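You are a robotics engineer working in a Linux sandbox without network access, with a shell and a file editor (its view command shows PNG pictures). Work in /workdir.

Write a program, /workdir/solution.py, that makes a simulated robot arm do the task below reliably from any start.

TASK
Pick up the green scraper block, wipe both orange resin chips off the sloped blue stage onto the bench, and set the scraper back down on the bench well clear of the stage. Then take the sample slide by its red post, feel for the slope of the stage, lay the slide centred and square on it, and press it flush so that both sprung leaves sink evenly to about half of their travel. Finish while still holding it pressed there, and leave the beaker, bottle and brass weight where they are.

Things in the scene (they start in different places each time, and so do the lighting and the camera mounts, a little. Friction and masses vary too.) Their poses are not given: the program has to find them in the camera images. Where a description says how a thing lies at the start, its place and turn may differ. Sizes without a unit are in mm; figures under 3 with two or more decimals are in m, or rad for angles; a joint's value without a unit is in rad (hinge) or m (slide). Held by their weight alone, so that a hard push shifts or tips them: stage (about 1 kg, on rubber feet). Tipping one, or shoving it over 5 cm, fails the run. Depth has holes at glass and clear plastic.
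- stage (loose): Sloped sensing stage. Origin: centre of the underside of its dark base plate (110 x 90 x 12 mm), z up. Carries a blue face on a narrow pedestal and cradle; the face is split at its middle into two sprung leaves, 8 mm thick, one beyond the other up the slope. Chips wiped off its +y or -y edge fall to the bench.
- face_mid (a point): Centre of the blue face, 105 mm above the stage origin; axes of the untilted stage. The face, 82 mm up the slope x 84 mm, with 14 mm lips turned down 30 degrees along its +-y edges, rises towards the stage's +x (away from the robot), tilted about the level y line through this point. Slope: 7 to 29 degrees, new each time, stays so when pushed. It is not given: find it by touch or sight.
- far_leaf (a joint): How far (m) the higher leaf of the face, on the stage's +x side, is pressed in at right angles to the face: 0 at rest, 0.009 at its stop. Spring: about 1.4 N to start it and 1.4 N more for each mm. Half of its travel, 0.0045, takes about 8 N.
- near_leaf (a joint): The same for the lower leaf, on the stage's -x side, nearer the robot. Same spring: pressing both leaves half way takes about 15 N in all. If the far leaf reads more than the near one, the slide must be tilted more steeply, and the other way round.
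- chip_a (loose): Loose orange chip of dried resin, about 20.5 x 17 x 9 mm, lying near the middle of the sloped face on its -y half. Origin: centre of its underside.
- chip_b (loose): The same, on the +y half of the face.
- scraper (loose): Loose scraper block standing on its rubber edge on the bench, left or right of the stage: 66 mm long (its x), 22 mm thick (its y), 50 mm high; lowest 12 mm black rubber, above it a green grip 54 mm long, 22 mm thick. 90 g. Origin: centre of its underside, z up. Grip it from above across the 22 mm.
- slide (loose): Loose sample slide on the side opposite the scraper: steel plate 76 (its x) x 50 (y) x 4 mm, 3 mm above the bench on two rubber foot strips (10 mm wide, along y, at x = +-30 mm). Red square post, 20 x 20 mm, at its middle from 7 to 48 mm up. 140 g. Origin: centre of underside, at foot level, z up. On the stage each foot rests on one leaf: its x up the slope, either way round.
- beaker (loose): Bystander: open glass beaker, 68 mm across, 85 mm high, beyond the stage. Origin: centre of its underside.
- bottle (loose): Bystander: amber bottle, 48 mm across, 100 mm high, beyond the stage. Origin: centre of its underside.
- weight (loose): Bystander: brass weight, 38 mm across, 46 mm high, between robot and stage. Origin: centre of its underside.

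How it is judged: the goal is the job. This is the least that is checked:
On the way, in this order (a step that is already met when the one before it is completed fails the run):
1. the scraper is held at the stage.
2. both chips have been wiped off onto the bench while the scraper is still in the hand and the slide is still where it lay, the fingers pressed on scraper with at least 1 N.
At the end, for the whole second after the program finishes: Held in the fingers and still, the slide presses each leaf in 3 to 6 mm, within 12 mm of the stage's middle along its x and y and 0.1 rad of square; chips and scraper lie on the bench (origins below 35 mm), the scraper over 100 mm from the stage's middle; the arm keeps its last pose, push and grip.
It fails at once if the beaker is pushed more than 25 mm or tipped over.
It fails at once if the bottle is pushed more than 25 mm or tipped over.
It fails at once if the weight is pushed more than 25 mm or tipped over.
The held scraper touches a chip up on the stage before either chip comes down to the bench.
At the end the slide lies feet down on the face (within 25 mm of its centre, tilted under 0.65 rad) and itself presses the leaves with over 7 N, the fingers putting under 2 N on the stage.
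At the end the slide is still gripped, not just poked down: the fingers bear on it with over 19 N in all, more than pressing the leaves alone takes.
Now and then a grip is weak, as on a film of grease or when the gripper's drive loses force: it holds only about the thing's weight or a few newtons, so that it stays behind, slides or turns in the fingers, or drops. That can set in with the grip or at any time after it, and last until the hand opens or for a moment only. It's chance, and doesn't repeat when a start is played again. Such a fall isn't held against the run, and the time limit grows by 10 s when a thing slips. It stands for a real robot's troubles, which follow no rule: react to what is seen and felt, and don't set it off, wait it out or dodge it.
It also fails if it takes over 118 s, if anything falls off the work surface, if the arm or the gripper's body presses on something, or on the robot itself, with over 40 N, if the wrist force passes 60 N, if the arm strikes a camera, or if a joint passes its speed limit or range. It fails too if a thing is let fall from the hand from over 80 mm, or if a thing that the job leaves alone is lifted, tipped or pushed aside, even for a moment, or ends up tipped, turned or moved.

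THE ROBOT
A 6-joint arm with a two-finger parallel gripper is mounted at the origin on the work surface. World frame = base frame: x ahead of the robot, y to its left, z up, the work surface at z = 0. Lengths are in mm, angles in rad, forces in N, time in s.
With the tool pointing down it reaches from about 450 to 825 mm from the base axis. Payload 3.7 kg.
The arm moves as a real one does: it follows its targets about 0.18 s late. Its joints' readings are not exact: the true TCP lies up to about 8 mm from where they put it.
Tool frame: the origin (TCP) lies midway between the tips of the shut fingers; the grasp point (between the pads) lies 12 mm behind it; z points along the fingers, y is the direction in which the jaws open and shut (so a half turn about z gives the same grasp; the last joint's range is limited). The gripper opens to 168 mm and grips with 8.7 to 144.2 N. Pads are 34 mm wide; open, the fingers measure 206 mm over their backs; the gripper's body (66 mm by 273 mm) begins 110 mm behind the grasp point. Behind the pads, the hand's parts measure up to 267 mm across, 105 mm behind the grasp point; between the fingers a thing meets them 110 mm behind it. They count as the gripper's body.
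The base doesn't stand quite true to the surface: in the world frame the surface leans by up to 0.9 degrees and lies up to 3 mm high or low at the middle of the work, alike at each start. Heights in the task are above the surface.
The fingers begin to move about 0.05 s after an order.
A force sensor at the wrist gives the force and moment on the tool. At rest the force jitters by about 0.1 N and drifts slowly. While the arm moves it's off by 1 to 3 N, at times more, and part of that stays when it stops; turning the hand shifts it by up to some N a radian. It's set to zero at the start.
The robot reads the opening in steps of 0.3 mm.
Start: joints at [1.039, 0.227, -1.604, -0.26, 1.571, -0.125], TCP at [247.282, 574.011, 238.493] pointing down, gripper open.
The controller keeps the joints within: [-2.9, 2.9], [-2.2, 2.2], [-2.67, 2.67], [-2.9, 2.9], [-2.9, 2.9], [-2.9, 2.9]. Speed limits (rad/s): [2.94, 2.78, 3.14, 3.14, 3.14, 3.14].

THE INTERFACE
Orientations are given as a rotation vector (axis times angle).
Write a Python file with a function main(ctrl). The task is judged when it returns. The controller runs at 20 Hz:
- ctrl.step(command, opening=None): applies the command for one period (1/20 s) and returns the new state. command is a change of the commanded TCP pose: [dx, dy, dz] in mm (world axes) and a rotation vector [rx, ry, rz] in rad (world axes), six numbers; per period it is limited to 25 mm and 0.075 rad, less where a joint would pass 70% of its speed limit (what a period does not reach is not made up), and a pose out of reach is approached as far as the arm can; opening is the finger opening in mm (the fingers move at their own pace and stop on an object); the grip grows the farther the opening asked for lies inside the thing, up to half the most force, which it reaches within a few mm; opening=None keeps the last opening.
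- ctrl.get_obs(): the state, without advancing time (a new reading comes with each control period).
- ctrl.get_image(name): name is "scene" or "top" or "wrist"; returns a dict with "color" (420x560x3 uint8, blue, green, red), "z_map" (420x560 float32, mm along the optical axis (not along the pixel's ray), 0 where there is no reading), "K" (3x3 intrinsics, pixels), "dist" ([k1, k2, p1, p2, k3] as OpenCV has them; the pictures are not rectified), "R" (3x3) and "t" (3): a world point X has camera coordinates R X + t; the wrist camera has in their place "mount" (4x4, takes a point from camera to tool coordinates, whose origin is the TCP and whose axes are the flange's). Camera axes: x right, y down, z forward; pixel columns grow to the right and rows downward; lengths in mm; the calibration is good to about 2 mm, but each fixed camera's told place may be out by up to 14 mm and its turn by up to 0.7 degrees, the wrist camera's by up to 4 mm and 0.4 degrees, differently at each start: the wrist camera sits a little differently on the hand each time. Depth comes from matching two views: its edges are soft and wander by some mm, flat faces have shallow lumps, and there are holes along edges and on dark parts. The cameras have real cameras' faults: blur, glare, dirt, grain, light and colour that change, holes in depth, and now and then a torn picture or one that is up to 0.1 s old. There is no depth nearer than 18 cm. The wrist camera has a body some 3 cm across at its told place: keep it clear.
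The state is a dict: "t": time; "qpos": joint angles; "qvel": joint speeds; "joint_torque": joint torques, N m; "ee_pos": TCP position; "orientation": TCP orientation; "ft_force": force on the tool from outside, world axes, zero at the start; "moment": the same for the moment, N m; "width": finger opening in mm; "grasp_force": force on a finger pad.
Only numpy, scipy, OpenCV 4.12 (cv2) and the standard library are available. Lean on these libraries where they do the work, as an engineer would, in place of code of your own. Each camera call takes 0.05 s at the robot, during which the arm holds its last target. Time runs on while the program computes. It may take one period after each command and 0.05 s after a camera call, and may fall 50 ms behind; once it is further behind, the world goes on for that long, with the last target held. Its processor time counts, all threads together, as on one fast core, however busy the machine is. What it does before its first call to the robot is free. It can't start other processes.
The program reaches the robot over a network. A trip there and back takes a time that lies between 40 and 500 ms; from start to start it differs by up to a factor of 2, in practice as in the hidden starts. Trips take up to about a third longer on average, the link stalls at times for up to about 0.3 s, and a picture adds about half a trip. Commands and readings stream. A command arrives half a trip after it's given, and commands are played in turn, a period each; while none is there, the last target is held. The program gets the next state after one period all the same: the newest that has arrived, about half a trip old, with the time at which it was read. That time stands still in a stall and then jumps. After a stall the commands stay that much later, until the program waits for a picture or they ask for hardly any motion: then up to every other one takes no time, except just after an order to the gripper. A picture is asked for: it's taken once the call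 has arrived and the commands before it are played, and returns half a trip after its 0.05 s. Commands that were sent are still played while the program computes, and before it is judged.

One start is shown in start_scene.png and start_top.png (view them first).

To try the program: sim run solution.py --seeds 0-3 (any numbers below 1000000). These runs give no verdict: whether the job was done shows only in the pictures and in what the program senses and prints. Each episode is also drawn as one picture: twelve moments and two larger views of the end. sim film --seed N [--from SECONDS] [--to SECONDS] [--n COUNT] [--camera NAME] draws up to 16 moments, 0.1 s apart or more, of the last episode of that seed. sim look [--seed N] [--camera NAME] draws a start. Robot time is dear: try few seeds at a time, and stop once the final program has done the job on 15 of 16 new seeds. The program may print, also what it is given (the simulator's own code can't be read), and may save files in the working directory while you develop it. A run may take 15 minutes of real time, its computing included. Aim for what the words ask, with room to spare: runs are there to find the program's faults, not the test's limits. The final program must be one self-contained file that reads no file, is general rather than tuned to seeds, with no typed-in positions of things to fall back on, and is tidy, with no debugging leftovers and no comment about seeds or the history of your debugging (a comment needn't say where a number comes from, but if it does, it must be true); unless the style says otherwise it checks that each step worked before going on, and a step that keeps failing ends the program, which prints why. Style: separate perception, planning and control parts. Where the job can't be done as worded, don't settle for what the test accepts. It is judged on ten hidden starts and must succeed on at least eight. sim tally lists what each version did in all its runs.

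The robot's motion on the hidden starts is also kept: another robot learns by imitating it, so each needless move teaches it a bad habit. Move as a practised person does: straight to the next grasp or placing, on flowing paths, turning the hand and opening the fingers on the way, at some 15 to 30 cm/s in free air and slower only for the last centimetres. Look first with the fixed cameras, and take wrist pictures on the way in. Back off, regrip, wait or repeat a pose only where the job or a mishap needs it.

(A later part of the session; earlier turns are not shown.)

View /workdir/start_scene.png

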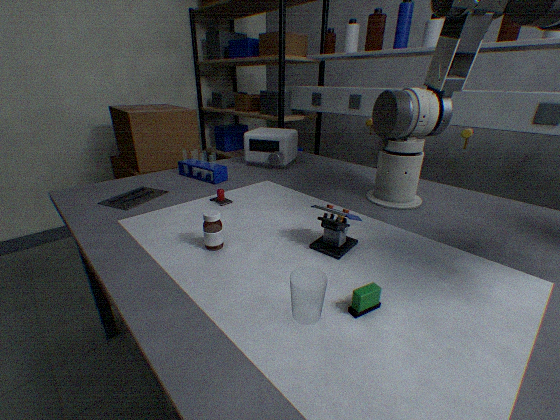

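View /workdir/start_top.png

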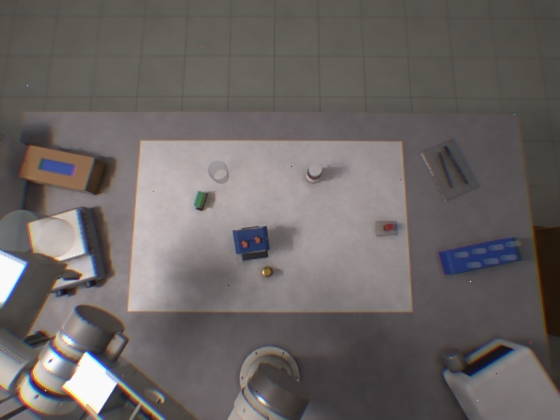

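```bash
cd /workdir; cat dev/src.py | sed -n 1,700p
```

```bash
cd /workdir; cat dev/src.py | sed -n 700,1300p
```

```bash
cd /workdir; sim look --seed 100; sim tally; ls pics | tail -30
```

```text
"""Wipe two chips off a sloped stage with a scraper, then press a slide flush on it.

Parts: geometry and models, perception, planning, control, and the task that joins them.
Lengths are in mm, angles in rad, forces in N. Poses are 4x4 matrices in the world frame.
"""
from dataclasses import dataclass, replace

import cv2
import numpy as np
from scipy.optimize import least_squares
from scipy.spatial import cKDTree
from scipy.spatial.transform import Rotation


class Mishap(Exception):
    """A step did not work; it may be tried again."""


class GripLost(Mishap):
    """The held thing gives way in the fingers, so a fresh grip is needed."""


class Failure(Exception):
    """The job cannot be finished."""


# ---------------------------------------------------------------- geometry and models

def frame(x=0.0, y=0.0, z=0.0, yaw=0.0, pitch=0.0, roll=0.0):
    T = np.eye(4)
    T[:3, :3] = Rotation.from_euler("ZYX", [yaw, pitch, roll]).as_matrix()
    T[:3, 3] = x, y, z
    return T


def rigid(position, rotvec):
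    T = frame(*position)
    T[:3, :3] = Rotation.from_rotvec(rotvec).as_matrix()
    return T


def upright(position, normal, yaw):
    """Pose with its z along `normal` and its x heading towards `yaw`."""
    y = np.cross(normal, [np.cos(yaw), np.sin(yaw), 0.0])
    y /= np.linalg.norm(y)
    T = frame(*position)
    T[:3, :3] = np.column_stack([np.cross(y, normal), y, normal])
    return T


def shifted(T, offset):
    return frame(*offset) @ T


def local(T, points):
    return (points - T[:3, 3]) @ T[:3, :3]


def heading(T):
    return np.arctan2(T[1, 0], T[0, 0])


def turn_of(T):
    return Rotation.from_matrix(T[:3, :3]).magnitude()


def wrap(angle, period):
    return (angle + period / 2) % period - period / 2


def disc(centre, radius, height):
    """(x, y, height) points that stand for an upright cylinder."""
    rim = radius * np.exp(2j * np.pi * np.arange(16) / 16)
    xy = complex(*centre[:2]) + np.r_[0, rim[::2] / 2, rim]
    return np.column_stack([xy.real, xy.imag, np.full(len(xy), height)])


def box(half, *pose, **angles):
    return frame(*pose, **angles), np.array(half, float)


@dataclass(frozen=True)
class Model:
    """A thing in one resting posture: origin under its middle, z up, jaws closing along y.

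    The first of its boxes is the part that is gripped.
    """
    name: str
    boxes: tuple
    height: float
    grip_width: float
    grip_height: float
    lean: float = 0.0     # how far the hand best leans back on it
    tipped: float = 0.0   # how far it has toppled, about y
    grip_x: float = 0.0   # where along x a toppled thing is gripped

    def corners(self):
        signs = np.indices((2, 2, 2)).reshape(3, -1).T * 2 - 1
        return np.vstack([(signs * half) @ T[:3, :3].T + T[:3, 3] for T, half in self.boxes])


def toppled_slide(half_across, half_along):
    """The slide resting on an edge of its plate and on its post, which points along x."""
    angle = np.pi - np.arctan2(41, half_across - 10)
    parts = (box((half_across, half_along, 2), z=5), box((10, 10, 20.5), z=27.5))
    tip = frame(pitch=angle) @ frame(z=-7)
    rise = half_across * np.sin(angle)
    lay = frame(x=half_across * np.cos(angle), z=rise) @ tip
    return Model("slide", tuple((lay @ T, half) for T, half in parts), 2 * rise, 2 * half_along,
                 rise + 8, tipped=angle, grip_x=(half_across - 8) * np.cos(angle) - 2)


# The slide's plate and the stage's leaves are modelled thicker than they are, downwards,
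# so that a fit cannot settle on their undersides.
SCRAPER = Model("scraper", (box((27, 11, 19), z=31), box((33, 11, 6), z=6)), 50, 22, 35)
SCRAPER_ON_SIDE = Model("scraper", (box((27, 25, 11), z=11),), 22, 50, 23)
SLIDE = Model("slide", (box((10, 10, 20.5), z=27.5), box((38, 25, 12), z=-5)), 48, 20, 32, 0.2)
POSTURES = {"scraper": (SCRAPER, SCRAPER_ON_SIDE),
            "slide": (SLIDE, toppled_slide(25, 38), toppled_slide(38, 25))}

FACE_HEIGHT = 105.0
FACE_HALF_X, FACE_HALF_Y, LIP_REACH, LIP_ANGLE = 41.0, 42.0, 54.0, np.pi / 6
FACE_BOXES = (box((FACE_HALF_X, FACE_HALF_Y, 8), z=-8),
              box((FACE_HALF_X, 7, 6), y=45.06, z=-8.7, roll=-LIP_ANGLE),
              box((FACE_HALF_X, 7, 6), y=-45.06, z=-8.7, roll=LIP_ANGLE))
BASE_HALF = (55.0, 45.0)
SLOPE_RANGE = np.radians([7.0, 29.0])
LEAF_RATE, LEAF_HALF_TRAVEL, PRESS_FORCE = 1.4, 4.5, 15.0
FOOT_SPAN, PLATE_TOP = 60.0, 7.0
BEAKER_RADIUS, BEAKER_HEIGHT = 34.0, 85.0
GRASP_POINT_DEPTH = 12.0
PAD_CORNERS = np.array([[17.0, 0.0, 0.0], [-17.0, 0.0, 0.0]])
UP = np.array([0.0, 0.0, 1.0])
DOWN = frame(roll=np.pi)


# ---------------------------------------------------------------- perception

def fit_plane(points, tolerance):
    """Robust plane through points that lie roughly level: (a point on it, upward normal)."""
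    if len(points) < 30:
        raise Mishap("too little depth to fit a plane")
    keep = np.ones(len(points), bool)
    for band in (6, 3, 2, 1, 1):
        centre = points[keep].mean(axis=0)
        normal = np.linalg.eigh(np.cov(points[keep].T))[1][:, 0]
        off = np.abs((points - centre) @ normal)
        keep = off < max(band * tolerance, np.median(off))
    return centre, normal * np.sign(normal[2])


def box_distance(points, boxes):
    """Signed distance of points from a union of boxes, and its gradient."""
    best, gradient = np.full(len(points), np.inf), np.zeros_like(points)
    for T, half in boxes:
        q = local(T, points)
        excess = np.abs(q) - half
        outside = np.maximum(excess, 0)
        length = np.linalg.norm(outside, axis=1)
        direction = np.where(length[:, None] > 0, outside / (length[:, None] + 1e-9),
                             np.eye(3)[excess.argmax(axis=1)])
        distance = length + np.minimum(excess.max(axis=1), 0)
        nearer = distance < best
        best[nearer] = distance[nearer]
        gradient[nearer] = ((direction * np.sign(q)) @ T[:3, :3].T)[nearer]
    return best, gradient


def fit_boxes(points, boxes, T, free=range(6), scales=(10, 10, 6, 6, 4, 4, 3, 3, 2, 2, 2, 2)):
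    """Robust registration of a box model to points: (pose, share of points lying on it)."""
    if len(points) < 60:
        raise Mishap("too little depth to fit a model")
    points, free = points[::1 + len(points) // 2000].astype(float), list(free)
    damping = np.diag([1.0, 1.0, 1.0, 400.0, 400.0, 400.0])[np.ix_(free, free)]
    for scale in scales:
        p = local(T, points)
        distance, normal = box_distance(p, boxes)
        J = np.hstack([normal, np.cross(p, normal)])[:, free]
        weighted = J.T / (1 + (distance / scale) ** 2) ** 2
        step = np.zeros(6)
        step[free] = np.linalg.solve(weighted @ J + damping, weighted @ distance)
        T = T @ rigid(step[:3], step[3:])
    return T, np.mean(np.abs(box_distance(local(T, points), boxes)[0]) < 2.5)


def outline(points):
    """Smallest rectangle round points seen from above: (centre, heading of its long side)."""
    centre, size, degrees = cv2.minAreaRect(points[:, :2].astype(np.float32))
    return np.array(centre), wrap(np.radians(degrees) + (size[0] < size[1]) * np.pi / 2, np.pi)


def opened(mask, pixels):
    kernel = np.ones((pixels, pixels), np.uint8)
    return cv2.morphologyEx(mask.astype(np.uint8), cv2.MORPH_OPEN, kernel) > 0


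def grown(mask, pixels):
    return cv2.dilate(mask.astype(np.uint8), np.ones((2 * pixels + 1,) * 2, np.uint8)) > 0


class View:
    """One picture: world points, heights above the bench and colour scores of its pixels."""
    _rays = {}

    def __init__(self, camera, image, tool=None, width=0.0):
        self.tool = tool
        self.K, self.dist = np.array(image["K"], float), np.array(image["dist"], float)
        if tool is None:
            self.camera = frame(*image["t"])
            self.camera[:3, :3] = image["R"]
            self.camera = np.linalg.inv(self.camera)
        else:
            self.camera = tool @ np.array(image["mount"])
        depth = image["z_map"]
        if camera not in self._rays:
            pixels = np.indices(depth.shape, np.float32)[::-1].transpose(1, 2, 0)
            flat = cv2.undistortPoints(pixels.reshape(-1, 1, 2), self.K, self.dist)
            self._rays[camera] = np.dstack([flat.reshape(pixels.shape), np.ones_like(depth)])
        self.valid = depth > 0
        self._cast(self._rays[camera], depth)
        self._find_bench()
        if tool is not None:
            self._level()
            self._cast(self._rays[camera], depth)
        self.height = (self.points @ self.bench_normal.astype(np.float32)
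                       - np.float32(self.bench_point @ self.bench_normal))
        self._score_colours(image["color"])
        self.fingers = np.zeros_like(self.valid) if tool is None else self._finger_mask(width)

    def _cast(self, rays, depth):
        self.eye = self.camera[:3, 3].astype(np.float32)
        self.rays = cv2.transform(rays, self.camera[:3, :3])
        self.points = self.eye + self.rays * depth[..., None]

    def _level(self):
        """Turns the camera about the TCP until the bench is level.

        The tilt seen is mostly an error of the mount and the joint readings, and would give
        false heights to things off to the side.
        """
        tcp = self.tool[:3, 3]
        turn = rigid(tcp, np.cross(self.bench_normal, UP)) @ frame(*-tcp)
        self.camera = turn @ self.camera
        self.bench_point, self.bench_normal = (turn @ np.r_[self.bench_point, 1])[:3], UP

    def _find_bench(self):
        x, y, z = self.points.transpose(2, 0, 1)
        floor = self.valid & (np.abs(z) < 35) & self.in_work_area(x, y)
        if self.tool is not None:
            floor &= np.hypot(x - self.tool[0, 3], y - self.tool[1, 3]) < 230
        sample = self.points[floor][::11].astype(float)
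        self.bench_point, self.bench_normal = fit_plane(sample, 5.0 if self.tool is None else 1.8)
        self.floor = floor

    def _score_colours(self, colour):
        self.colour = cv2.GaussianBlur(colour.astype(np.float32), (0, 0), 0.7)
        self.colour /= np.median(self.colour[self.floor][::11], axis=0)
        b, g, r = cv2.split(self.colour)
        total = b + g + r + 0.15
        self.score = {"stage": (b - r) / total,
                      "scraper": (g - np.maximum(b, r)) / total,
                      "slide": (r - g - 1.5 * np.maximum(g - b, 0)) / total,
                      "chip": (r - b) / total}

    @staticmethod
    def in_work_area(x, y):
        return (x > 250) & (x < 950) & (np.abs(y) < 520)

    def bench_z(self, xy):
        n, p = self.bench_normal, self.bench_point
        return p[2] - (np.asarray(xy)[:2] - p[:2]) @ n[:2] / n[2]

    def bench_at(self, xy, yaw=0.0):
        return upright((*xy[:2], self.bench_z(xy)), self.bench_normal, yaw)

    def at_height(self, mask, height):
        """Where the rays of some pixels cross a level above the bench."""
        rays = self.rays[mask]
        drop = height - (self.eye - self.bench_point) @ self.bench_normal
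        return self.eye + rays * (drop / (rays @ self.bench_normal))[:, None]

    def project(self, points):
        pixels = cv2.projectPoints(local(self.camera, points.reshape(-1, 3)), np.zeros(3),
                                   np.zeros(3), self.K, self.dist)[0]
        return pixels.reshape(points.shape[:-1] + (2,)).astype(np.float32)

    def within(self, T, low, high):
        """Mask of the pixels whose points lie in a box given in the frame T."""
        p = cv2.transform(self.points, np.linalg.inv(T)[:3])
        return self.valid & (cv2.inRange(p, tuple(map(float, low)), tuple(map(float, high))) > 0)

    def _finger_mask(self, width):
        """Mask of the pixels on or next to the fingers."""
        inner, outer = width / 2 - 6, width / 2 + 45
        return (self.within(self.tool, (-30, inner, -120), (26, outer, 6))
                | self.within(self.tool, (-30, -outer, -120), (26, -inner, 6)))


CLEAR_COLOUR = {"scraper": 0.07, "slide": 0.16}


@dataclass
class Sighting:
    """Rough pose of a thing, and how strongly its colour showed."""
    pose: np.ndarray
    strength: float


def strongest_blob(view, name, allowed, cut=0.4):
    """Mask and peak score of the patch that best shows the colour of the named thing."""
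    score = view.score[name] * allowed
    peak = float(cv2.blur(score, (3, 3)).max())
    count, labels = cv2.connectedComponents((score > cut * peak).astype(np.uint8))
    if count < 2:
        raise Mishap(f"the {name} is not in view")
    weight = np.bincount(labels.ravel(), (score ** 2).ravel())[1:]
    blob = labels == 1 + weight.argmax()
    return grown(blob, 3) & (labels > 0), peak


def work_area_pixels(view, level):
    """Pixels that look at the work area, judged at a height above the bench."""
    downward = view.rays[..., 2] < -0.05
    mask = np.zeros_like(downward)
    mask[downward] = view.in_work_area(*view.at_height(downward, level)[:, :2].T)
    return mask


def spot_stage(view):
    """Rough pose of the middle of the stage's face."""
    raised = view.valid & (view.height > 70) & (view.height < 140)
    blob, _ = strongest_blob(view, "stage", raised & work_area_pixels(view, FACE_HEIGHT), 0.25)
    points = view.points[blob].astype(float)
    _, normal = fit_plane(points, 4.0)
    xy, edge = outline(points)
    yaw = wrap(edge, np.pi / 2)
    slope = np.arcsin(-normal[:2] @ [np.cos(yaw), np.sin(yaw)])
    return frame(*xy, FACE_HEIGHT, yaw, -np.clip(slope, *SLOPE_RANGE))


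def plate_heading(view, xy):
    """Heading of the slide's plate: the turn of its outline that best follows picture edges."""
    along = np.linspace(-0.8, 0.8, 7)
    rim = np.array([(38 * s, 25 * t, 3 * s, 0) for s in (-1, 1) for t in along]
                   + [(38 * t, 25 * s, 0, 3 * s) for s in (-1, 1) for t in along])
    yaws = np.radians(np.arange(-90, 90, 5))
    turn = np.exp(1j * yaws)[:, None, None]
    shift = np.array([complex(a, b) for a in (-5, 0, 5) for b in (-5, 0, 5)])[:, None]
    samples = []
    for side in (-1, 1):
        edge = rim[:, :2] + side * rim[:, 2:]
        p = complex(*xy) + shift + turn * (edge[:, 0] + 1j * edge[:, 1])
        points = np.stack([p.real, p.imag, np.full(p.shape, view.bench_z(xy) + 5)], axis=-1)
        pixels = view.project(points).reshape(-1, len(rim), 2)
        samples.append(cv2.remap(view.colour, pixels, None, cv2.INTER_LINEAR))
    contrast = np.sqrt(np.abs(samples[0] - samples[1]).sum(axis=2)).sum(axis=1)
    return yaws[contrast.argmax() // len(shift)]


def spot_thing(view, name, lookalikes):
    """Rough place of the scraper or the slide on the bench, away from the given points."""
    low = ~view.valid | ((view.height > 8) & (view.height < 65))
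    allowed = low & work_area_pixels(view, 35) & (view.score[name] > 0.01)
    if view.tool is not None:
        allowed &= view.valid & ~view.fingers
    places = np.where(view.valid[allowed, None], view.points[allowed], view.at_height(allowed, 35))
    allowed[allowed] = cKDTree(lookalikes[:, :2]).query(places[:, :2])[0] > 40
< truncated lines 368-387 >
...pth seen from above."""
    size = BEAKER_RADIUS * view.K[0, 0] / np.linalg.norm(view.eye - view.bench_point)
    radius = np.hypot(*(np.indices((37, 37)) - 18)) / size
    zones = ((radius > 0.6) & (radius < 1.0), radius < 0.25, (radius > 1.35) & (radius < 1.7))
    kernel = sum(gain * zone / zone.sum() for gain, zone in zip((1.0, -0.6, -0.6), zones))
    match = cv2.filter2D((~view.valid).astype(np.float32), -1, kernel)
    match *= work_area_pixels(view, 0) & ~grown(view.valid & (view.height > 70), 2)
    return view.at_height(match == match.max(), BEAKER_HEIGHT / 2)[0]


def spot_obstacles(view):
    """(x, y, height) points of whatever stands in the work area."""
    solid = opened(view.valid & (view.height > 18) & (view.height < 160), 3)
    found = np.column_stack([view.points[solid][:, :2], view.height[solid]])[::3]
    found = found[view.in_work_area(found[:, 0], found[:, 1])]
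    return np.vstack([found, disc(spot_beaker(view), BEAKER_RADIUS + 2, BEAKER_HEIGHT)])


def spot_blind(view):
    """Places on the bench where the depth has holes, so that something may stand unseen."""
    return view.at_height(opened(~view.valid, 5) & work_area_pixels(view, 0), 20)[::5, :2]


def cluster_at(view, above, centre):
    """Points of the raised patch that lies at the pose `centre`."""
    body = opened(above & view.within(centre, (-55, -55, 0), (55, 55, 80)), 3)
    count, labels = cv2.connectedComponents(body.astype(np.uint8))
    middle = body & view.within(centre, (-25, -25, 0), (25, 25, 80))
    return view.points[(np.bincount(labels[middle], minlength=count) > 40)[labels]]


def crest(points):
    """Outline of the highest of some points."""
    return outline(points[points[:, 2] > np.percentile(points[:, 2], 97) - 4])


def stage_foot(view, face):
    """Mask of the pixels that show the stage's base plate and pedestal."""
    foot = view.bench_at(face[:3, 3], heading(face))
    return (view.within(foot, (-60, -50, 0), (60, 50, 15))
            | view.within(foot, (-42, -40, 0), (42, 40, 80)))


def measure_resting(view, name, near, face, on_face):
    """Posture and pose of a thing that lies near a pose, on the bench or on the face."""
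    support = near if on_face else view.bench_at(near[:3, 3])
    above = view.within(support, (-90, -90, 3.5), (90, 90, 75)) & ~view.fingers
    above &= ~stage_foot(view, face)
    blob, peak = strongest_blob(view, name, above)
    coloured = local(support, view.points[blob])
    xy = crest(coloured)[0] if peak > CLEAR_COLOUR[name] / 2 else (0, 0)
    points = cluster_at(view, above, support @ frame(*xy))
    if len(points) < 200:
        raise Mishap(f"the {name} is not in view")
    ridge_xy, ridge_yaw = crest(local(support, points))
    yaws = [outline(p)[1] + turn
            for p in (local(support, points), coloured) for turn in (0, np.pi / 2)]
    best = 0.7, None, None
    for model in POSTURES[name]:
        starts = ([frame(*ridge_xy, yaw=ridge_yaw + turn) for turn in (-np.pi / 2, np.pi / 2)]
                  if model.tipped else [frame(*xy, yaw=yaw) for yaw in yaws])
        for start in starts:
            pose, share = fit_boxes(points, model.boxes, support @ start, free=(0, 1, 2, 5))
            if share > best[0] and abs(local(support, pose[:3, 3])[2]) < 9:
                best = share, model, pose
            print('DBG fit', name, model.grip_width, round(share, 2), dbg(pose))
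            if best[0] > 0.95:
                return best[1:]
    if best[1] is not None:
        return best[1:]
    raised = np.median(coloured[:, 2]) - SCRAPER_ON_SIDE.height
    if name == "scraper" and peak > CLEAR_COLOUR[name] and raised < 18:  # propped or half hidden
        xy, yaw = outline(coloured)
        return SCRAPER_ON_SIDE, support @ frame(*xy, max(raised, 0.0), yaw)
    raise Mishap(f"what is seen does not match the {name}")


def measure_held(view, model, expected):
    """Pose, in the tool frame, of the thing between the fingers.

    The gripped part gives the first guess, as the face may lie right under the rest.
    """
    pose = view.tool @ expected
    coloured = view.score[model.name] > CLEAR_COLOUR[model.name]
    free = coloured | ~view.fingers
    half = model.boxes[0][1]
    grip = free & view.within(pose, (-half[0] - 30, -half[1] - 8, 10),
                              (half[0] + 30, half[1] + 8, model.height + 16))
    if np.sum(grip & coloured) > 300:
        grip &= coloured
    if grip.sum() < 200:
        raise Mishap(f"the {model.name} is not seen in the fingers")
    x, y, z = local(pose, view.points[grip]).T
    pose = pose @ frame(np.percentile(x, 88) - half[0], np.mean(np.percentile(y, [5, 95])),
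                        np.percentile(z, 90) - model.height)
    for scales in ((8, 8, 5, 5, 3, 3, 3), (2, 2, 2, 2)):
        whole = free & view.within(pose, (-42, -28, 3.5), (42, 28, model.height + 8))
        pose, share = fit_boxes(view.points[whole], model.boxes, pose, scales=scales)
    if share < 0.75:
        raise Mishap(f"the {model.name} has turned in the fingers")
    return np.linalg.inv(view.tool) @ pose


def hand_mask(view, model, held):
    """Mask of the pixels that show the fingers or the thing they hold."""
    mask = view.fingers.copy()
    for T, half in model.boxes:
        mask |= view.within(view.tool @ held @ T, -half - 3, half + 3)
    return grown(mask, 2)


def level_on(T, points):
    """T, tilted and raised so that its xy plane passes through the points."""
    centre, normal = fit_plane(points.astype(float), 1.3)
    origin = T[:3, 3] + normal * ((centre - T[:3, 3]) @ normal)
    return upright(origin, normal, heading(T))


def measure_face(view, guess, hand):
    """Pose of the middle of the stage's face, x up the slope; `hand` masks what is held."""
    region = view.within(guess, (-80, -90, -35), (80, 90, 30)) & ~hand
    blue, _ = strongest_blob(view, "stage", region, 0.25)
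    chips = grown(view.score["chip"] > 0.1, 4)
    points = view.points[blue].astype(float)
    flat = local(guess, points)
    middle = (np.percentile(flat, 1, axis=0) + np.percentile(flat, 99, axis=0)) / 2
    face = level_on(guess @ frame(*middle), points)
    for _ in range(2):
        near = view.within(face, (-50, -62, -12), (50, 62, 5)) & ~hand & ~chips
        face, share = fit_boxes(view.points[near], FACE_BOXES, face, scales=(5, 3, 3, 2, 2, 2))
    inner = view.within(face, (-35, -37, -3), (35, 37, 3)) & ~hand & ~chips
    if share < 0.75 or inner.sum() < 1200:
        raise Mishap("what is seen does not match the stage")
    face = level_on(face, view.points[inner])
    top = view.within(face, (-50, -37, -2), (50, 37, 2)) & ~hand
    low, high = np.percentile(local(face, view.points[top])[:, 0], [0.7, 99.3])
    if abs(high - low - 2 * FACE_HALF_X) < 7:
        face = face @ frame(x=(low + high) / 2)
    return face


def measure_leaves(view, face, hand):
    """How far the (far, near) leaf lies below the face's plane; near is None if it is hidden."""
    p = local(face, view.points[view.within(face, (-36, -51, -17), (36, 51, 3)) & ~hand])
    p = p[(np.abs(p[:, 0]) > 4) & (np.abs(p[:, 1]) > 28)]
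    near = p[:, 0] < 0
    if np.sum(~near) < 100:
        raise Mishap("the leaves are not in view")

    def misfit(x):
        lip = np.maximum(0, np.abs(p[:, 1] - x[2]) - FACE_HALF_Y) * np.tan(LIP_ANGLE)
        return p[:, 2] + lip + np.where(near, x[1], x[0])

    sink = least_squares(misfit, [LEAF_HALF_TRAVEL, LEAF_HALF_TRAVEL, 0.0], loss="soft_l1").x
    print('DBG near px', near.sum(), 'y0', sink[2])
    return sink[0], sink[1] if near.sum() > 30 else None


def scraper_astray(view, face):
    """Whether the scraper shows off the bench or close to the stage."""
    green = view.score["scraper"] > 1.5 * CLEAR_COLOUR["scraper"]
    green = opened(green & view.valid & ~view.fingers, 7)
    if green.sum() < 300:
        return False
    middle = np.median(view.points[green], axis=0)
    return np.median(view.height[green]) > 70 or np.linalg.norm(middle[:2] - face[:2, 3]) < 110


def chips_on_bench(view):
    """(x, y, height) of the low orange things, such as chips, that lie on the bench."""
    low = view.valid & (view.height > 4) & (view.height < 30)
    low = opened(low & (view.score["chip"] > 0.15), 3)
    return np.column_stack([view.points[low][:, :2], view.height[low]])[::5]


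def chip_on_base(view, face):
    fallen = local(view.bench_at(face[:3, 3], heading(face)), chips_on_bench(view))
    return np.sum(np.all(np.abs(fallen[:, :2]) < BASE_HALF, axis=1)) > 5


def chips_on_stage(view, face, hand):
    """Points of chips still up on the stage, by their colour or relief, in the face's frame."""
    up = view.within(face, (-55, -70, -45), (55, 70, 22)) & (view.height > 40)
    relief = view.within(face, (-40, -50, 4), (40, 50, 22))
    found = opened(((up & (view.score["chip"] > 0.15)) | relief) & ~hand, 5)
    return local(face, view.points[found])


# ---------------------------------------------------------------- planning

PERIOD = 0.05
# Speeds in mm/s and rad/s.
FREE_SPEED, NEAR_SPEED, WIPE_SPEED, LANDING_SPEED, PRESS_SPEED = 270.0, 150.0, 100.0, 55.0, 11.0
TURN_SPEED = 1.25
BLEND_STEPS = 9
JAW_PLAY = 36.0     # how much wider than a thing the fingers open
HOVER = 80.0        # distance from a grasp at which the wrist picture is taken
WIPE_GAP = 3.0      # the blade skims the face, so as not to drag the stage
WELL_CLEAR = 135.0  # least distance of the scraper from the stage's middle
NO_OBSTACLES = np.empty((0, 3))
RELEASE_TILT = np.radians(55)

# The arm's links, and the range of distances from shoulder to wrist that the elbow may span.
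SHOULDER_HEIGHT, SIDE_OFFSET, WRIST_LINK, HAND_LINK = 309.6, 78.0, 230.2, 313.4
ELBOW_SPAN = (185.0, 640.0)


def reachable(tool):
    """Whether the elbow and the last joint stay well inside their ranges at a tool pose."""
    wrist = tool[:3, 3] - HAND_LINK * tool[:3, 2]
    radius = np.hypot(wrist[0], wrist[1])
    if radius < 2 * SIDE_OFFSET:
        return False
    base = np.arctan2(wrist[1], wrist[0]) - np.arcsin(SIDE_OFFSET / radius)
    link = np.arctan2(-tool[2, 2], tool[:2, 2] @ [np.cos(base), np.sin(base)])
    span = np.hypot(np.sqrt(radius ** 2 - SIDE_OFFSET ** 2) - WRIST_LINK * np.sin(link),
                    wrist[2] - WRIST_LINK * np.cos(link) - SHOULDER_HEIGHT)
    return ELBOW_SPAN[0] < span < ELBOW_SPAN[1] and abs(base - heading(tool)) < 2.7


def hand_clearance(tool, opening, obstacles):
    """Least distance from the fingers, the gripper's body and the camera to the obstacles."""
    parts = (box((19, opening / 2 + 20, 60), z=-60), box((34, 137, 60), z=-176),
             box((20, 20, 20), x=98, z=-218))
    columns = np.vstack([obstacles * (1, 1, share) for share in (1.0, 0.7, 0.4)])
    return box_distance(local(tool, columns), parts)[0].min(initial=np.inf)


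def beside_face(face, side, height):
    """Pose next to the face from which the wrist camera sees it past a held thing."""
    return face @ frame(x=-15, y=side * 102, z=height)


def plan_grasp(model, pose, face, obstacles, hand_yaw, turns=(0.0, np.pi)):
    """(tool pose, thing in the tool frame, clearance) of a grip that suits the work on the face.

    Over a near, steep face the elbow runs out of range, so the hand leans back on the thing
    when it grips and then needs less tilt there.
    """
    uses = [face @ frame(z=-6), beside_face(face, 1, 0), beside_face(face, -1, 0)]
    best = None
    for turn in turns:
        for lean in (-0.3, -0.15, 0.0, 0.1, 0.2, 0.3, 0.4, 0.48):
            grip = frame(z=model.grip_height, pitch=lean) @ DOWN @ frame(z=GRASP_POINT_DEPTH)
            tool = pose @ frame(yaw=turn) @ grip
            poses = [use @ grip for use in uses] + [tool, tool @ frame(z=-HOVER)]
            room = hand_clearance(tool, model.grip_width + JAW_PLAY, obstacles)
            cost = (abs(heading(tool) - heading(face)) + 0.8 * abs(heading(tool) - hand_yaw)
                    + abs(lean - model.lean) + 10 * sum(not reachable(p) for p in poses)
                    + max(0.0, 8 - room))
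            if best is None or cost < best[0]:
                best = cost, tool, np.linalg.inv(grip), room
    return best[1:]


def plan_hover(tool, opening, obstacles):
    """Pose on the way in to a grasp from which the wrist camera sees the thing."""
    hover = tool @ frame(z=-HOVER)
    while hand_clearance(hover, opening, obstacles) < 22:
        hover = shifted(hover, (0, 0, 10))
    return hover


def plan_fetch(model, pose, opening, obstacles):
    """(tool pose, way out, clearance) of a grip that leans away from what crowds a thing."""
    best = None
    for turn in np.arange(4) * np.pi / 2:
        for lean in (0.2, 0.4, 0.6):
            grip = frame(x=6, z=model.grip_height, pitch=lean) @ DOWN @ frame(z=GRASP_POINT_DEPTH)
            thing = pose @ frame(yaw=turn)
            tool, out = thing @ grip, thing @ frame(x=45, z=18) @ grip
            room = min(hand_clearance(T, opening, obstacles) for T in (tool, out))
            cost = lean + 30 * sum(not reachable(T) for T in (tool, out)) - min(room, 15)
            if best is None or cost < best[0]:
                best = cost, tool, out, room
    return best[1:]


def plan_righting(model, pose, obstacles):
    """Tool poses that grip a toppled slide by its plate and roll it past its balance point."""
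    roll = model.tipped - RELEASE_TILT
    pivot = frame(x=model.grip_x, z=model.grip_height)
    poses = []
    for angle in np.linspace(0, roll, 5):
        turned = pivot @ frame(pitch=-angle) @ np.linalg.inv(pivot)
        lowest = local(np.linalg.inv(turned), model.corners())[:, 2].min()
        poses.append(pose @ frame(z=6 - lowest) @ turned)
    best = None
    for turn in (0.0, np.pi):
        for lean in np.linspace(0.15, roll - 0.15, 7):
            grip = pivot @ frame(pitch=lean) @ frame(yaw=turn) @ DOWN @ frame(z=GRASP_POINT_DEPTH)
            tools = [p @ grip for p in [pose] + poses]
            room = min(hand_clearance(T, model.grip_width + JAW_PLAY, obstacles)
                       for T in (tools[0], tools[-1]))
            cost = (abs(lean - roll / 2) + 0.2 * abs(heading(tools[0]))
                    + 10 * sum(not reachable(T) for T in tools) + max(0.0, 8 - room))
            if best is None or cost < best[0]:
                best = cost, tools
    if best[0] > 10:
        raise Failure("the toppled slide lies where the hand cannot right it")
    return best[1]


def plan_crossing(start, goal, obstacles, reach, hang):
    """Waypoints from start to goal that arch over the obstacles as little as is safe.

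    The hand and its load are taken as a disc of radius `reach`, `hang` below the TCP.
    An obstacle beside an end of the path is passed at that end's height, unless the path
    comes nearer still.
    """
    a, b = pose_vector(start), pose_vector(goal)
    along = np.linspace(0, 1, 31)
    line = a + along[:, None] * (b - a)
    distance = np.linalg.norm(line[:, None, :2] - obstacles[:, :2], axis=2)
```

```text
    distance = np.linalg.norm(line[:, None, :2] - obstacles[:, :2], axis=2)
    over = obstacles[:, 2] + hang + 25
    beside = np.minimum(over, np.where(distance[0] < distance[-1], a[2], b[2]))
    nearer = distance < np.maximum(np.minimum(distance[0], distance[-1]) - 8, 36)
    needed = (np.where(nearer, over, beside) * (distance < reach)).max(axis=1, initial=0)
    line[1:-1, 2] = np.maximum(line[1:-1, 2], needed[1:-1])
    waypoints, i = [], 0
    while i < len(along) - 1:
        climb = (line[i + 1:, 2] - line[i, 2]) / (along[i + 1:] - along[i])
        i += 1 + np.flatnonzero(climb > climb.max() - 1e-6)[-1]
        waypoints.append((vector_pose(line[i]), FREE_SPEED))
    return waypoints


def plan_parking(view, model, held, then, face, obstacles, blind):
    """Nearest free place on the bench that is well clear of the stage.

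    If the hand fetches something from `then` next, the place lies towards it but out of its way.
    """
    grid = np.mgrid[350:760:10, -430:431:10].reshape(2, -1).T.astype(float)
    room = cKDTree(obstacles[:, :2]).query(grid)[0]
    radius = np.linalg.norm(grid, axis=1)
    grid = grid[(room > 75) & (radius > 460) & (radius < 760)
                & (np.linalg.norm(grid - face[:2, 3], axis=1) > WELL_CLEAR + 35)]
    detour = np.linalg.norm(grid - view.tool[:2, 3], axis=1)
    detour += 2 * np.maximum(0, 50 - cKDTree(blind).query(grid)[0])
    if then is not None:
        way = np.linspace(then[:2], face[:2, 3], 30)
        detour += 0.6 * np.linalg.norm(grid - then[:2], axis=1)
        detour += 2 * np.maximum(0, 70 - cKDTree(way).query(grid)[0])
    for xy in grid[np.argsort(detour)[:400:2]]:
        place = view.bench_at(xy, heading(view.tool @ held))
        tool = place @ np.linalg.inv(held)
        if reachable(tool) and hand_clearance(tool, model.grip_width + JAW_PLAY, obstacles) > 18:
            return place
    raise Failure(f"there is no free place for the {model.name}")


def plan_side(face, hand, then):
    """Side of the face (+1 or -1) to come in from; a hand bound for `then` leaves by the other."""
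    def travel(side):
        onward = 0 if then is None else np.linalg.norm((then - beside_face(face, -side, 0))[:2, 3])
        return np.linalg.norm((hand - beside_face(face, side, 0))[:2, 3]) + onward

    return min((1, -1), key=travel)


def plan_stroke(face, side, chips, model):
    """Poses of the scraper for one stroke across the face, starting on the given side.

    The blade is angled uphill like a plough, or pushed chips would run off the low edge.
    """
    plough = 0.85 * np.arcsin(face[2, 0])
    half = model.grip_width / 2
    x = np.clip((chips[:, 0].min() + chips[:, 0].max()) / 2 - 3, -15, 15)
    start = side * (LIP_REACH + half + 15 * np.sin(plough) + 2)
    end = -side * (LIP_REACH + 20 - half + 20 * np.sin(plough))
    return [(face @ frame(x, start, WIPE_GAP, side * plough), NEAR_SPEED),
            (face @ frame(x, end, WIPE_GAP, side * plough), WIPE_SPEED),
            (beside_face(face, -side, 25) @ frame(x=10, yaw=side * plough), NEAR_SPEED)]


def plan_press(face, height):
    """Poses of the slide from a height above the face down to half of the leaves' travel.

    The end lies a little deeper and downhill, as the arm gives under the load.
    """
    return [(face @ frame(z=height), NEAR_SPEED), (face @ frame(z=3), LANDING_SPEED),
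            (face @ frame(x=-1.1, z=-LEAF_HALF_TRAVEL - 0.6), PRESS_SPEED)]


def plan_press_correction(face, force, tilt):
    """Change of the slide's pose that evens the leaves and brings the force to its aim.

    `force` is what the face puts on the slide, in the face's axes. Drag along the face is
    eased too, as it would help to tip the stage.
    """
    drag = np.clip(force[:2] / 9.0, -1.0, 1.0)
    deeper = np.clip((PRESS_FORCE - force[2]) / (1.75 * LEAF_RATE), -3.0, 3.0)
    return face @ frame(*drag, -deeper, pitch=np.clip(tilt, -0.06, 0.06)) @ np.linalg.inv(face)


def pose_vector(T):
    return np.r_[T[:3, 3], Rotation.from_matrix((T @ DOWN)[:3, :3]).as_euler("ZYX")]


def vector_pose(v):
    return frame(*v) @ DOWN


def trajectory(start, waypoints):
    """One tool pose per period through (pose, speed) waypoints, corners and ends blended."""
    knots = np.array([pose_vector(start)] + [pose_vector(T) for T, _ in waypoints])
    legs = np.diff(knots, axis=0)
    durations = np.maximum(np.linalg.norm(legs[:, :3], axis=1) / [v for _, v in waypoints],
                           np.linalg.norm(legs[:, 3:], axis=1) / TURN_SPEED)
    times = np.r_[0, np.cumsum(durations + 1e-6)]
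    ticks = PERIOD * np.arange(2 - BLEND_STEPS, np.ceil(times[-1] / PERIOD) + BLEND_STEPS)
    window = np.hanning(BLEND_STEPS + 2)[1:-1]
    path = [np.convolve(np.interp(ticks, times, column), window / window.sum(), "valid")
            for column in knots.T]
    return [vector_pose(v) for v in np.transpose(path)]


# ---------------------------------------------------------------- control

FIRM_GRIP = 25.0
FORCE_LIMIT = 32.0


class Arm:
    """Streams tool poses to the robot and watches the grip and the wrist force."""

    def __init__(self, ctrl):
        self.ctrl = ctrl
        self.state = ctrl.get_obs()
        self.history = [self.state]
        self.target = self.pose()
        self.velocity = np.zeros(6)
        self.opening = self.state["width"]
        self.watched_width = None

    def pose(self, state=None):
        state = state or self.state
        return rigid(state["ee_pos"], state["orientation"])

    def _note(self, state):
        self.state = state
        if state["t"] > self.history[-1]["t"]:
            self.history.append(state)

    def _send(self, T):
        turn = Rotation.from_matrix(T[:3, :3] @ self.target[:3, :3].T).as_rotvec()
        self._note(self.ctrl.step(np.r_[T[:3, 3] - self.target[:3, 3], turn], self.opening))
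        self.velocity, self.target = pose_vector(T) - pose_vector(self.target), T

    def _brake(self):
        velocity = self.velocity
        for share in (0.8, 0.6, 0.4, 0.2):
            self._send(vector_pose(pose_vector(self.target) + share * velocity))

    def _back_off(self):
        for T in trajectory(self.target, [(shifted(self.pose(), (0, 0, 20)), FREE_SPEED)]):
            self._send(T)

    def encloses(self, width, state=None):
        return width - 4 < (state or self.state)["width"] < width + 8

    def grips(self, width, state=None):
        return self.encloses(width, state) and (state or self.state)["grasp_force"] > FIRM_GRIP

    def step(self, T):
        self._send(T)
        if np.linalg.norm(self.state["ft_force"]) > FORCE_LIMIT:
            self._back_off()
            raise Mishap("the hand ran into something")
        width = self.watched_width
        if width is not None and not any(self.grips(width, s) for s in self.history[-2:]):
            self.watched_width = None
            self._brake()
            raise Mishap("the fingers no longer press on the thing")

    def move(self, waypoints, opening=None):
        if opening is not None:
            self.opening = opening
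        for T in trajectory(self.target, waypoints):
            self.step(T)

    def hold(self, seconds):
        for _ in range(round(seconds / PERIOD)):
            self.step(self.target)

    def look(self, camera="wrist", settle=0.35):
        """Takes a picture; for one from the wrist, the lagging arm is first let come to rest."""
        if camera == "wrist" and np.abs(self.velocity).max() > 1e-9:
            self.hold(settle)
        image = self.ctrl.get_image(camera)
        self._note(self.ctrl.get_obs())
        if camera != "wrist":
            return View(camera, image)
        if np.linalg.norm(self.state["ee_pos"] - self.target[:3, 3]) > 12:
            self.target = self.pose()
        return View(camera, image, self.pose(), self.state["width"])

    def force_since(self, time):
        return np.median([s["ft_force"] for s in self.history if s["t"] >= time], axis=0)

    def grip(self, width, any_width=False):
        """Shuts the fingers on a thing of the given width; tells whether the grip is firm."""
        self.hold(0.1)
        self.opening = width - 9
        deadline = self.state["t"] + 1.8
        while self.state["grasp_force"] < 2 * FIRM_GRIP and self.state["t"] < deadline:
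            self.step(self.target)
        firm = self.grips(self.state["width"] if any_width else width)
        self.watched_width = width if firm and not any_width else None
        return firm

    def release(self, opening, seconds=0.2):
        self.watched_width, self.opening = None, opening
        self.hold(seconds)


# ---------------------------------------------------------------- task

MAX_MISHAPS, MAX_ROUNDS, MAX_STROKES, MAX_CORRECTIONS = 6, 9, 4, 6
LAST_START = 108.0


class Job:
    """The steps of the task, each checked, and what is known of the scene."""

    def __init__(self, ctrl):
        self.arm = Arm(ctrl)
        self.face = None           # pose of the middle of the stage's face
        self.face_on_bench = None  # the same, relative to the bench beneath it
        self.fixtures = None       # (x, y, height) points of all that stood there at the start
        self.blind = None          # places where the top camera gave no depth
        self.homes = {}            # where the scraper and the slide lay at the start
        self.places = {}           # their poses now, unless held or lost
        self.handled = set()       # which of them the fingers have shut on
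        self.model = None          # the thing in the hand...
        self.held = None           # ...and its pose in the tool frame
        self.view = None           # the latest wrist picture
        self.wiped = False

    def report(self, text):
        print(f"[{self.arm.state['t']:5.1f} s] {text}")

    # -- knowing the scene

    def survey(self):
        top = self.arm.look("top")
        self.face, self.fixtures, self.blind = spot_stage(top), spot_obstacles(top), spot_blind(top)
        self.places = {name: self.find(name, top, ("scene",)) for name in POSTURES}
        self.homes = {name: place[:2, 3].copy() for name, place in self.places.items()}

    def find(self, name, view, other_cameras):
        """Rough pose of a thing on the bench; other cameras are asked while it is unclear."""
        off_stage = np.linalg.norm(self.fixtures[:, :2] - self.face[:2, 3], axis=1) > 80
        lookalikes = self.fixtures[off_stage & (self.fixtures[:, 2] > BEAKER_HEIGHT)]
        if name not in self.handled:  # only a fall can bring it right up to the stage
            lookalikes = np.vstack([lookalikes, disc(self.face[:3, 3], 55, FACE_HEIGHT)])
        best = Sighting(None, 0.4 * CLEAR_COLOUR[name])
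        for camera in (None, *other_cameras):
            try:
                seen = spot_thing(self.arm.look(camera) if camera else view, name, lookalikes)
            except Mishap:
                continue
            best = max(best, seen, key=lambda s: s.strength)
            if best.strength > CLEAR_COLOUR[name]:
                break
        if best.pose is None:
            raise Mishap(f"no camera shows the {name}")
        return best.pose

    def obstacles(self, without=None):
        """(x, y, height) points of all that stands on the bench now."""
        fixed = cKDTree(list(self.homes.values())).query(self.fixtures[:, :2])[0] > 48
        loose = [disc(place[:3, 3], 35, place[2, 3] + 52)
                 for name, place in self.places.items() if name != without]
        return np.vstack([self.fixtures[fixed], *loose])

    def observe(self, measure, settle=0.35):
        """Measures in a wrist picture; a spoilt picture is taken once more."""
        for last_try in (False, True):
            try:
                self.view = self.arm.look(settle=settle)
                return measure(self.view)
            except Mishap:
                if last_try or (self.model and self.arm.watched_width is None):
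                    raise

    def see_held(self, view):
        """Updates the pose of the held thing; returns how far (mm, rad) it was off."""
        held = measure_held(view, self.model, self.held)
        change, self.held = np.linalg.inv(self.held) @ held, held
        print('DBG held', dbg(change))
        return np.hypot(change[0, 3], change[2, 3]), turn_of(change)

    def see_stage(self, view):
        """Updates the held thing and the face; returns the chips on it and whether it slipped."""
        shift, turn = self.see_held(view)
        hand = hand_mask(view, self.model, self.held)
        face = measure_face(view, self.face, hand)
        print('DBG face', dbg(face))
        if self.face_on_bench is None:  # what the fixed camera saw shares this offset
            offset = face[:2, 3] - self.face[:2, 3]
            self.fixtures[:, :2] += offset
            self.places["slide"][:2, 3] += offset
            self.homes = {name: home + offset for name, home in self.homes.items()}
        self.face, self.face_on_bench = face, np.linalg.inv(view.bench_at(face[:3, 3])) @ face
        return chips_on_stage(view, face, hand), shift > 8 or turn > 0.12

    def on_face(self, pose):
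        x, y, z = np.abs(local(self.face, pose[:3, 3]))
        return x < 45 and y < 45 and z < 15

    def is_free(self, place):
        return np.linalg.norm(self.obstacles()[:, :2] - place[:2, 3], axis=1).min() > 55

    def needed(self):
        """The thing to work with next: the slide once the scraper has done and lies well clear."""
        place = self.places.get("scraper")
        clear = place is not None and np.linalg.norm((place - self.face)[:2, 3]) > WELL_CLEAR
        return "slide" if self.wiped and clear else "scraper"

    # -- moving

    def cross_to(self, goal, then=(), opening=None):
        """Flows to `goal` and on through `then`, first lifting clear if the hand is low."""
        arm = self.arm
        over_stage = np.abs(local(self.face, arm.target[:3, 3])).max() < 65
        rise = 40.0 if arm.target[2, 3] < 60 or over_stage else 0.0
        start = shifted(arm.target, (0, 0, rise))
        path = plan_crossing(start, goal, self.obstacles(), 60, 40 if self.model else 0)
        arm.move([(start, NEAR_SPEED)] * (rise > 0) + path + list(then), opening)

    def carrying(self, waypoints):
        """Turns waypoints of the held thing into waypoints of the tool."""
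        return [(T @ np.linalg.inv(self.held), speed) for T, speed in waypoints]

    # -- the steps

    def pick(self, name):
        arm, place = self.arm, self.places[name]
        on_face = self.on_face(place)
        obstacles = NO_OBSTACLES if on_face else self.obstacles(name)
        model = POSTURES[name][0]
        opening = model.grip_width + JAW_PLAY
        tool, _, _ = plan_grasp(model, place, self.face, obstacles, heading(arm.target))
        self.cross_to(plan_hover(tool, opening, obstacles), opening=opening)
        model, pose = self.observe(
            lambda view: measure_resting(view, name, place, self.face, on_face), 0.25)
        self.places[name] = pose
        if name == "slide" and scraper_astray(self.view, self.face):
            del self.places["scraper"]
            raise Mishap("the scraper did not stay where it was put")
        if model.tipped:
            return self.right_slide(model, pose)
        tool, held, room = plan_grasp(model, pose, self.face, obstacles, heading(arm.target))
        if room < 0:
            return self.fetch_out(model, pose)
        arm.move([(tool @ frame(z=-42), NEAR_SPEED), (tool @ frame(z=-12), NEAR_SPEED),
                  (tool, LANDING_SPEED)], model.grip_width + JAW_PLAY)
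        self.take(model, tool @ held)

    def take(self, model, pose):
        """Shuts the fingers on a thing between them, anew if the grip is weak."""
        arm = self.arm
        self.handled.add(model.name)
        if not arm.grip(model.grip_width):
            self.report("the grip is weak: gripping again")
            arm.release(model.grip_width + JAW_PLAY, 0.5)
            if not arm.grip(model.grip_width):
                raise Mishap(f"no firm grip on the {model.name}")
        self.model, self.held = model, np.linalg.inv(arm.pose()) @ pose
        self.places.pop(model.name, None)
        self.report(f"gripped the {model.name}")

    def fetch_out(self, model, pose):
        """Moves a thing that fell close to something else out into the open."""
        arm = self.arm
        opening = 2 * model.boxes[0][1][:2].max() + JAW_PLAY
        tool, out, room = plan_fetch(model, pose, opening, self.obstacles(model.name))
        if room < -10:
            raise Failure(f"the {model.name} lies too close to something else to be gripped")
        arm.move([(tool @ frame(z=-110), NEAR_SPEED), (tool @ frame(z=-15), NEAR_SPEED),
                  (tool, LANDING_SPEED)], opening)
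        if not arm.grip(SLIDE.grip_width, any_width=True):
            raise Mishap(f"no firm grip on the {model.name}")
        self.model = replace(model, grip_width=arm.state["width"])
        self.held = np.linalg.inv(tool) @ pose @ frame(z=-8)  # it may hang lower than was seen
        del self.places[model.name]
        arm.move([(out, LANDING_SPEED)])
        self.set_down()

    def right_slide(self, model, pose):
        """Turns a toppled slide over until it drops onto its feet."""
        arm = self.arm
        grasp, *rolling = plan_righting(model, pose, self.obstacles("slide"))
        opening = model.grip_width + JAW_PLAY
        arm.move([(grasp @ frame(z=-65), NEAR_SPEED), (grasp @ frame(z=-15), NEAR_SPEED),
                  (grasp, LANDING_SPEED)], opening)
        if not arm.grip(model.grip_width):
            raise Mishap("no firm grip on the toppled slide")
        arm.move([(T, LANDING_SPEED) for T in rolling])
        arm.hold(0.3)
        arm.release(opening, 0.5)
        arm.move([(arm.target @ frame(z=-45), NEAR_SPEED)])
        long_edge_down = model.grip_width > 60
        self.places["slide"] = pose @ frame(x=-25, yaw=np.pi / 2 if long_edge_down else 0.0)
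        self.report("set the toppled slide on its feet")

    def bring_to_stage(self):
        """Carries the held thing to one side of the face; returns that side and the chips."""
        side = plan_side(self.face, self.arm.target, self.places.get("slide"))
        self.cross_to(beside_face(self.face, side, 28) @ np.linalg.inv(self.held))
        chips, slipped = self.observe(self.see_stage)
        if slipped:
            raise GripLost(f"the {self.model.name} has slipped in the fingers")
        return side, chips

    def wipe(self):
        side, chips = self.bring_to_stage()
        for _ in range(MAX_STROKES):
            if not len(chips):
                break
            self.arm.move(self.carrying(plan_stroke(self.face, side, chips, self.model)))
            side, (chips, slipped) = -side, self.observe(self.see_stage, 0.25)
            if slipped and len(chips):
                raise GripLost("the scraper has slipped in the fingers")
        if len(chips):
            raise Failure(f"a chip is still on the stage after {MAX_STROKES} strokes")
        self.wiped = True
        self.report("wiped the chips off")
        if chip_on_base(self.view, self.face):
            self.report("a chip has come to rest on the stage's base plate, not on the bench")

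    def set_down(self, then=None, doubtful=False):
        """Stands the held thing on the bench; a doubtful grip is looked at again on the way."""
        arm, model = self.arm, self.model
        clutter = np.vstack([self.obstacles(), chips_on_bench(self.view)])
        place = plan_parking(self.view, model, self.held, then, self.face, clutter, self.blind)
        above = place @ frame(z=40) @ np.linalg.inv(self.held)
        if doubtful:
            self.cross_to(above)
            self.view = arm.look()
            if not arm.encloses(model.grip_width):
                raise Mishap(f"the {model.name} fell")
            place = self.view.bench_at(place[:3, 3], heading(place))
            try:
                self.see_held(self.view)
            except Mishap:  # it may hang lower than was thought
                place = place @ frame(z=18)
            arm.move(self.carrying([(place @ frame(z=8), NEAR_SPEED), (place, LANDING_SPEED)]))
        else:
            self.cross_to(above, self.carrying([(place @ frame(z=12), NEAR_SPEED),
                                                (place, LANDING_SPEED)]))
        arm.hold(0.3)
        arm.release(model.grip_width + JAW_PLAY)
        self.places[model.name], self.model = place, None
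        self.report(f"set the {model.name} down")

    def lay_slide(self):
        """Lays the slide on the face and presses; returns the force read just before it touched."""
        arm = self.arm
        if self.on_face(arm.target @ self.held):
            arm.move([(shifted(arm.target, 12 * self.face[:3, 2]), LANDING_SPEED)])
            self.observe(self.see_held)
            above = 10
        else:
            self.bring_to_stage()
            above = 18
        since = arm.state["t"]
        arm.move(self.carrying(plan_press(self.face, above)))
        free = [s["ft_force"] for s in arm.history if s["t"] >= since
                and local(self.face, (arm.pose(s) @ self.held)[:3, 3])[2] > 2.5]
        return np.median(free, axis=0)

    def see_press(self, view):
        """The slide's pose on the face, the sinking of both leaves, and whether it slipped."""
        before = self.held
        _, turn = self.see_held(view)
        face = view.bench_at(self.face[:3, 3]) @ self.face_on_bench
        slide = np.linalg.inv(face) @ view.tool @ self.held
        far, near = measure_leaves(view, face, hand_mask(view, SLIDE, self.held))
        if near is None:
            near = far + FOOT_SPAN * slide[2, 0]
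        print('DBG slide', dbg(slide), 'leaves', far, near)
        return slide, far, near, local(before, self.held[:3, 3])[2] > 1.3 or turn > 0.08

    def press(self):
        arm = self.arm
        tare = self.lay_slide()
        for _ in range(MAX_CORRECTIONS):
            slide, far, near, slipped = self.observe(self.see_press)
            since = arm.state["t"]
            arm.hold(0.2)
            force = (arm.force_since(since) - tare) @ self.face[:3, :3]
            print('DBG force', force.round(2))
            tips_over_plate = local(self.held, PAD_CORNERS)[:, 2].min() - PLATE_TOP
            if (slipped and force[2] < 0.7 * PRESS_FORCE) or tips_over_plate < 2:
                raise GripLost("the slide gives way in the fingers")
            if np.abs(slide[:2, 3]).max() > 6 or abs(heading(slide)) > 0.06:
                raise Mishap("the slide is not centred and square")
            if abs(force[2] - PRESS_FORCE) < 1.3 and abs(near - far) < 0.9:
                if abs((near + far) / 2 - LEAF_HALF_TRAVEL) > 1.3:
                    raise Mishap("the leaves have not sunk as far as the force suggests")
                self.report(f"pressing with {force[2]:.1f} N: far leaf in {far:.1f} mm, near leaf "
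                            f"{near:.1f} mm, slide {np.hypot(*slide[:2, 3]):.1f} mm off centre and "
                            f"{abs(heading(slide)):.3f} rad off square")
                return
            change = plan_press_correction(self.face, force, (near - far) / FOOT_SPAN)
            arm.move([(change @ arm.target, PRESS_SPEED)])
        raise GripLost("the leaves do not settle at half of their travel")

    # -- mishaps

    def recover(self, mishap):
        """Gets back to a firm grip, or to an open hand and a known place for the thing."""
        arm = self.arm
        if self.model is None:
            return self.search(self.needed())
        model = self.model
        arm.watched_width = None
        arm.hold(0.3)
        if arm.state["width"] > model.grip_width - 4:
            self.view = arm.look()
        if arm.state["width"] <= model.grip_width - 4:
            return self.search(model.name)
        try:
            shift, turn = self.see_held(self.view)
            seen, sound = True, shift < 8 and turn < 0.12 and not isinstance(mishap, GripLost)
        except Mishap:
            seen = sound = False
        pose = self.view.tool @ self.held
        bench = self.view.bench_at(pose[:3, 3], heading(pose))
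        if sound and arm.grips(model.grip_width):
            arm.watched_width = model.grip_width
        elif seen and model is SLIDE and self.on_face(pose):
            self.regrip_at(self.face @ frame(*local(self.face, pose[:3, 3])[:2]))
        elif seen and pose[2, 3] - bench[2, 3] < 45 and self.is_free(bench):
            self.regrip_at(bench)
        else:
            self.set_down(doubtful=True)

    def regrip_at(self, place):
        """Rests the held thing, with no load on it, at a place close by and takes a fresh grip."""
        arm, model = self.arm, self.model
        arm.move(self.carrying([(place, LANDING_SPEED)]))
        arm.hold(0.3)
        arm.release(model.grip_width + JAW_PLAY, 0.4)
        self.model = None
        self.view = arm.look()
        pose = self.view.tool @ measure_held(self.view, model, self.held)
        obstacles = NO_OBSTACLES if self.on_face(pose) else self.obstacles()
        tool, held, _ = plan_grasp(model, pose, self.face, obstacles, heading(arm.target), (0.0,))
        arm.move([(tool, LANDING_SPEED)])
        self.take(model, tool @ held)

    def search(self, name):
        """Opens the hand and finds a thing that is not where it was thought to be."""
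        arm = self.arm
        self.model = None
        self.places.pop(name, None)
        arm.release(max(arm.opening, POSTURES[name][0].grip_width + JAW_PLAY), 0.3)
        view = arm.look()
        place = spot_on_face(view, name, self.face)
        self.places[name] = self.find(name, view, ("top", "scene")) if place is None else place
        if name not in self.handled:
            self.homes[name] = self.places[name][:2, 3].copy()

    def work(self):
        """Does what is left of the job. A fallen thing may take more than one pick."""
        if not self.homes:
            self.survey()
        for _ in range(MAX_ROUNDS):
            name = self.needed()
            if self.model is None:
                self.pick(name)
            elif name == "slide":
                return self.press()
            elif not self.wiped:
                self.wipe()
            else:
                self.set_down(self.places["slide"][:3, 3])
        raise Failure(f"the {self.needed()} does not stay where it is put")

    def run(self):
        mishap = None
        for _ in range(MAX_MISHAPS + 1):
            try:
                if mishap and self.homes:
                    self.recover(mishap)
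                return self.work()
            except Mishap as error:
                mishap = error
                self.report(f"mishap: {error}")
            if self.arm.state["t"] > LAST_START:
                raise Failure(f"time ran out after a mishap ({mishap})")
        raise Failure(f"too many mishaps, the last being that {mishap}")


def main(ctrl):
    try:
        Job(ctrl).run()
    except Failure as reason:
        print(f"Stopped: {reason}.")
```

```text
picture: /workdir/pics/look_3.png
versions 1-6: 18 runs
version 7, dev/f_c.py: 1 runs, on seeds 13; peak wrist force 8 N, highest fall 68 mm, largest shift of a thing to be left alone 0 mm
version 8, dev/f_d.py: 1 runs, on seeds 14; peak wrist force 16 N, highest fall 54 mm, largest shift of a thing to be left alone 0 mm
version 9, dev/f_c.py: 1 runs, on seeds 13; peak wrist force 19 N, highest fall 59 mm, largest shift of a thing to be left alone 0 mm
version 10, dev/f_e.py: 1 runs, on seeds 6; peak wrist force 3 N, highest fall 54 mm, largest shift of a thing to be left alone 0 mm
version 11, dev/f_a.py: 2 runs, on seeds 15-16; peak wrist force 15 N, highest fall 84 mm, largest shift of a thing to be left alone 0 mm
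version 12, dev/f_e.py: 1 runs, on seeds 6; peak wrist force 16 N, highest fall 52 mm, largest shift of a thing to be left alone 0 mm
version 13, dev/f_a.py: 2 runs, on seeds 16-17; peak wrist force 16 N, highest fall 67 mm, largest shift of a thing to be left alone 0 mm
version 14, dev/f_d.py: 1 runs, on seeds 18; peak wrist force 18 N, highest fall 83 mm, largest shift of a thing to be left alone 0 mm
version 15, dev/f_d.py: 1 runs, on seeds 18; peak wrist force 19 N, highest fall 83 mm, largest shift of a thing to be left alone 0 mm
version 16, dev/run.py: 6 runs, on seeds 19-24; peak wrist force 16 N, highest fall 75 mm, largest shift of a thing to be left alone 1 mm
version 17, solution.py as it stands: 8 runs, on seeds 100-107; peak wrist force 46 N, highest fall 66 mm, largest shift of a thing to be left alone 0 mm
version 18, dev/run.py: 2 runs, on seeds 100,105; peak wrist force 16 N, highest fall 51 mm, largest shift of a thing to be left alone 0 mm
film_27_16.png
film_27_17.png
film_28_18.png
film_29_18.png
film_35_19.png
film_35_20.png
film_35_21.png
film_35_22.png
film_35_23.png
film_35_24.png
film_43_100.png
film_43_101.png
film_43_102.png
film_43_103.png
film_43_104.png
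film_43_105.png
film_43_106.png
film_43_107.png
film_44_100.png
film_45_105.png
film_6_0.png
film_6_1.png
film_6_2.png
film_6_3.png
film_6_4.png
film_6_5.png
look_1.png
look_2.png
look_3.png
part_0_18.png
```

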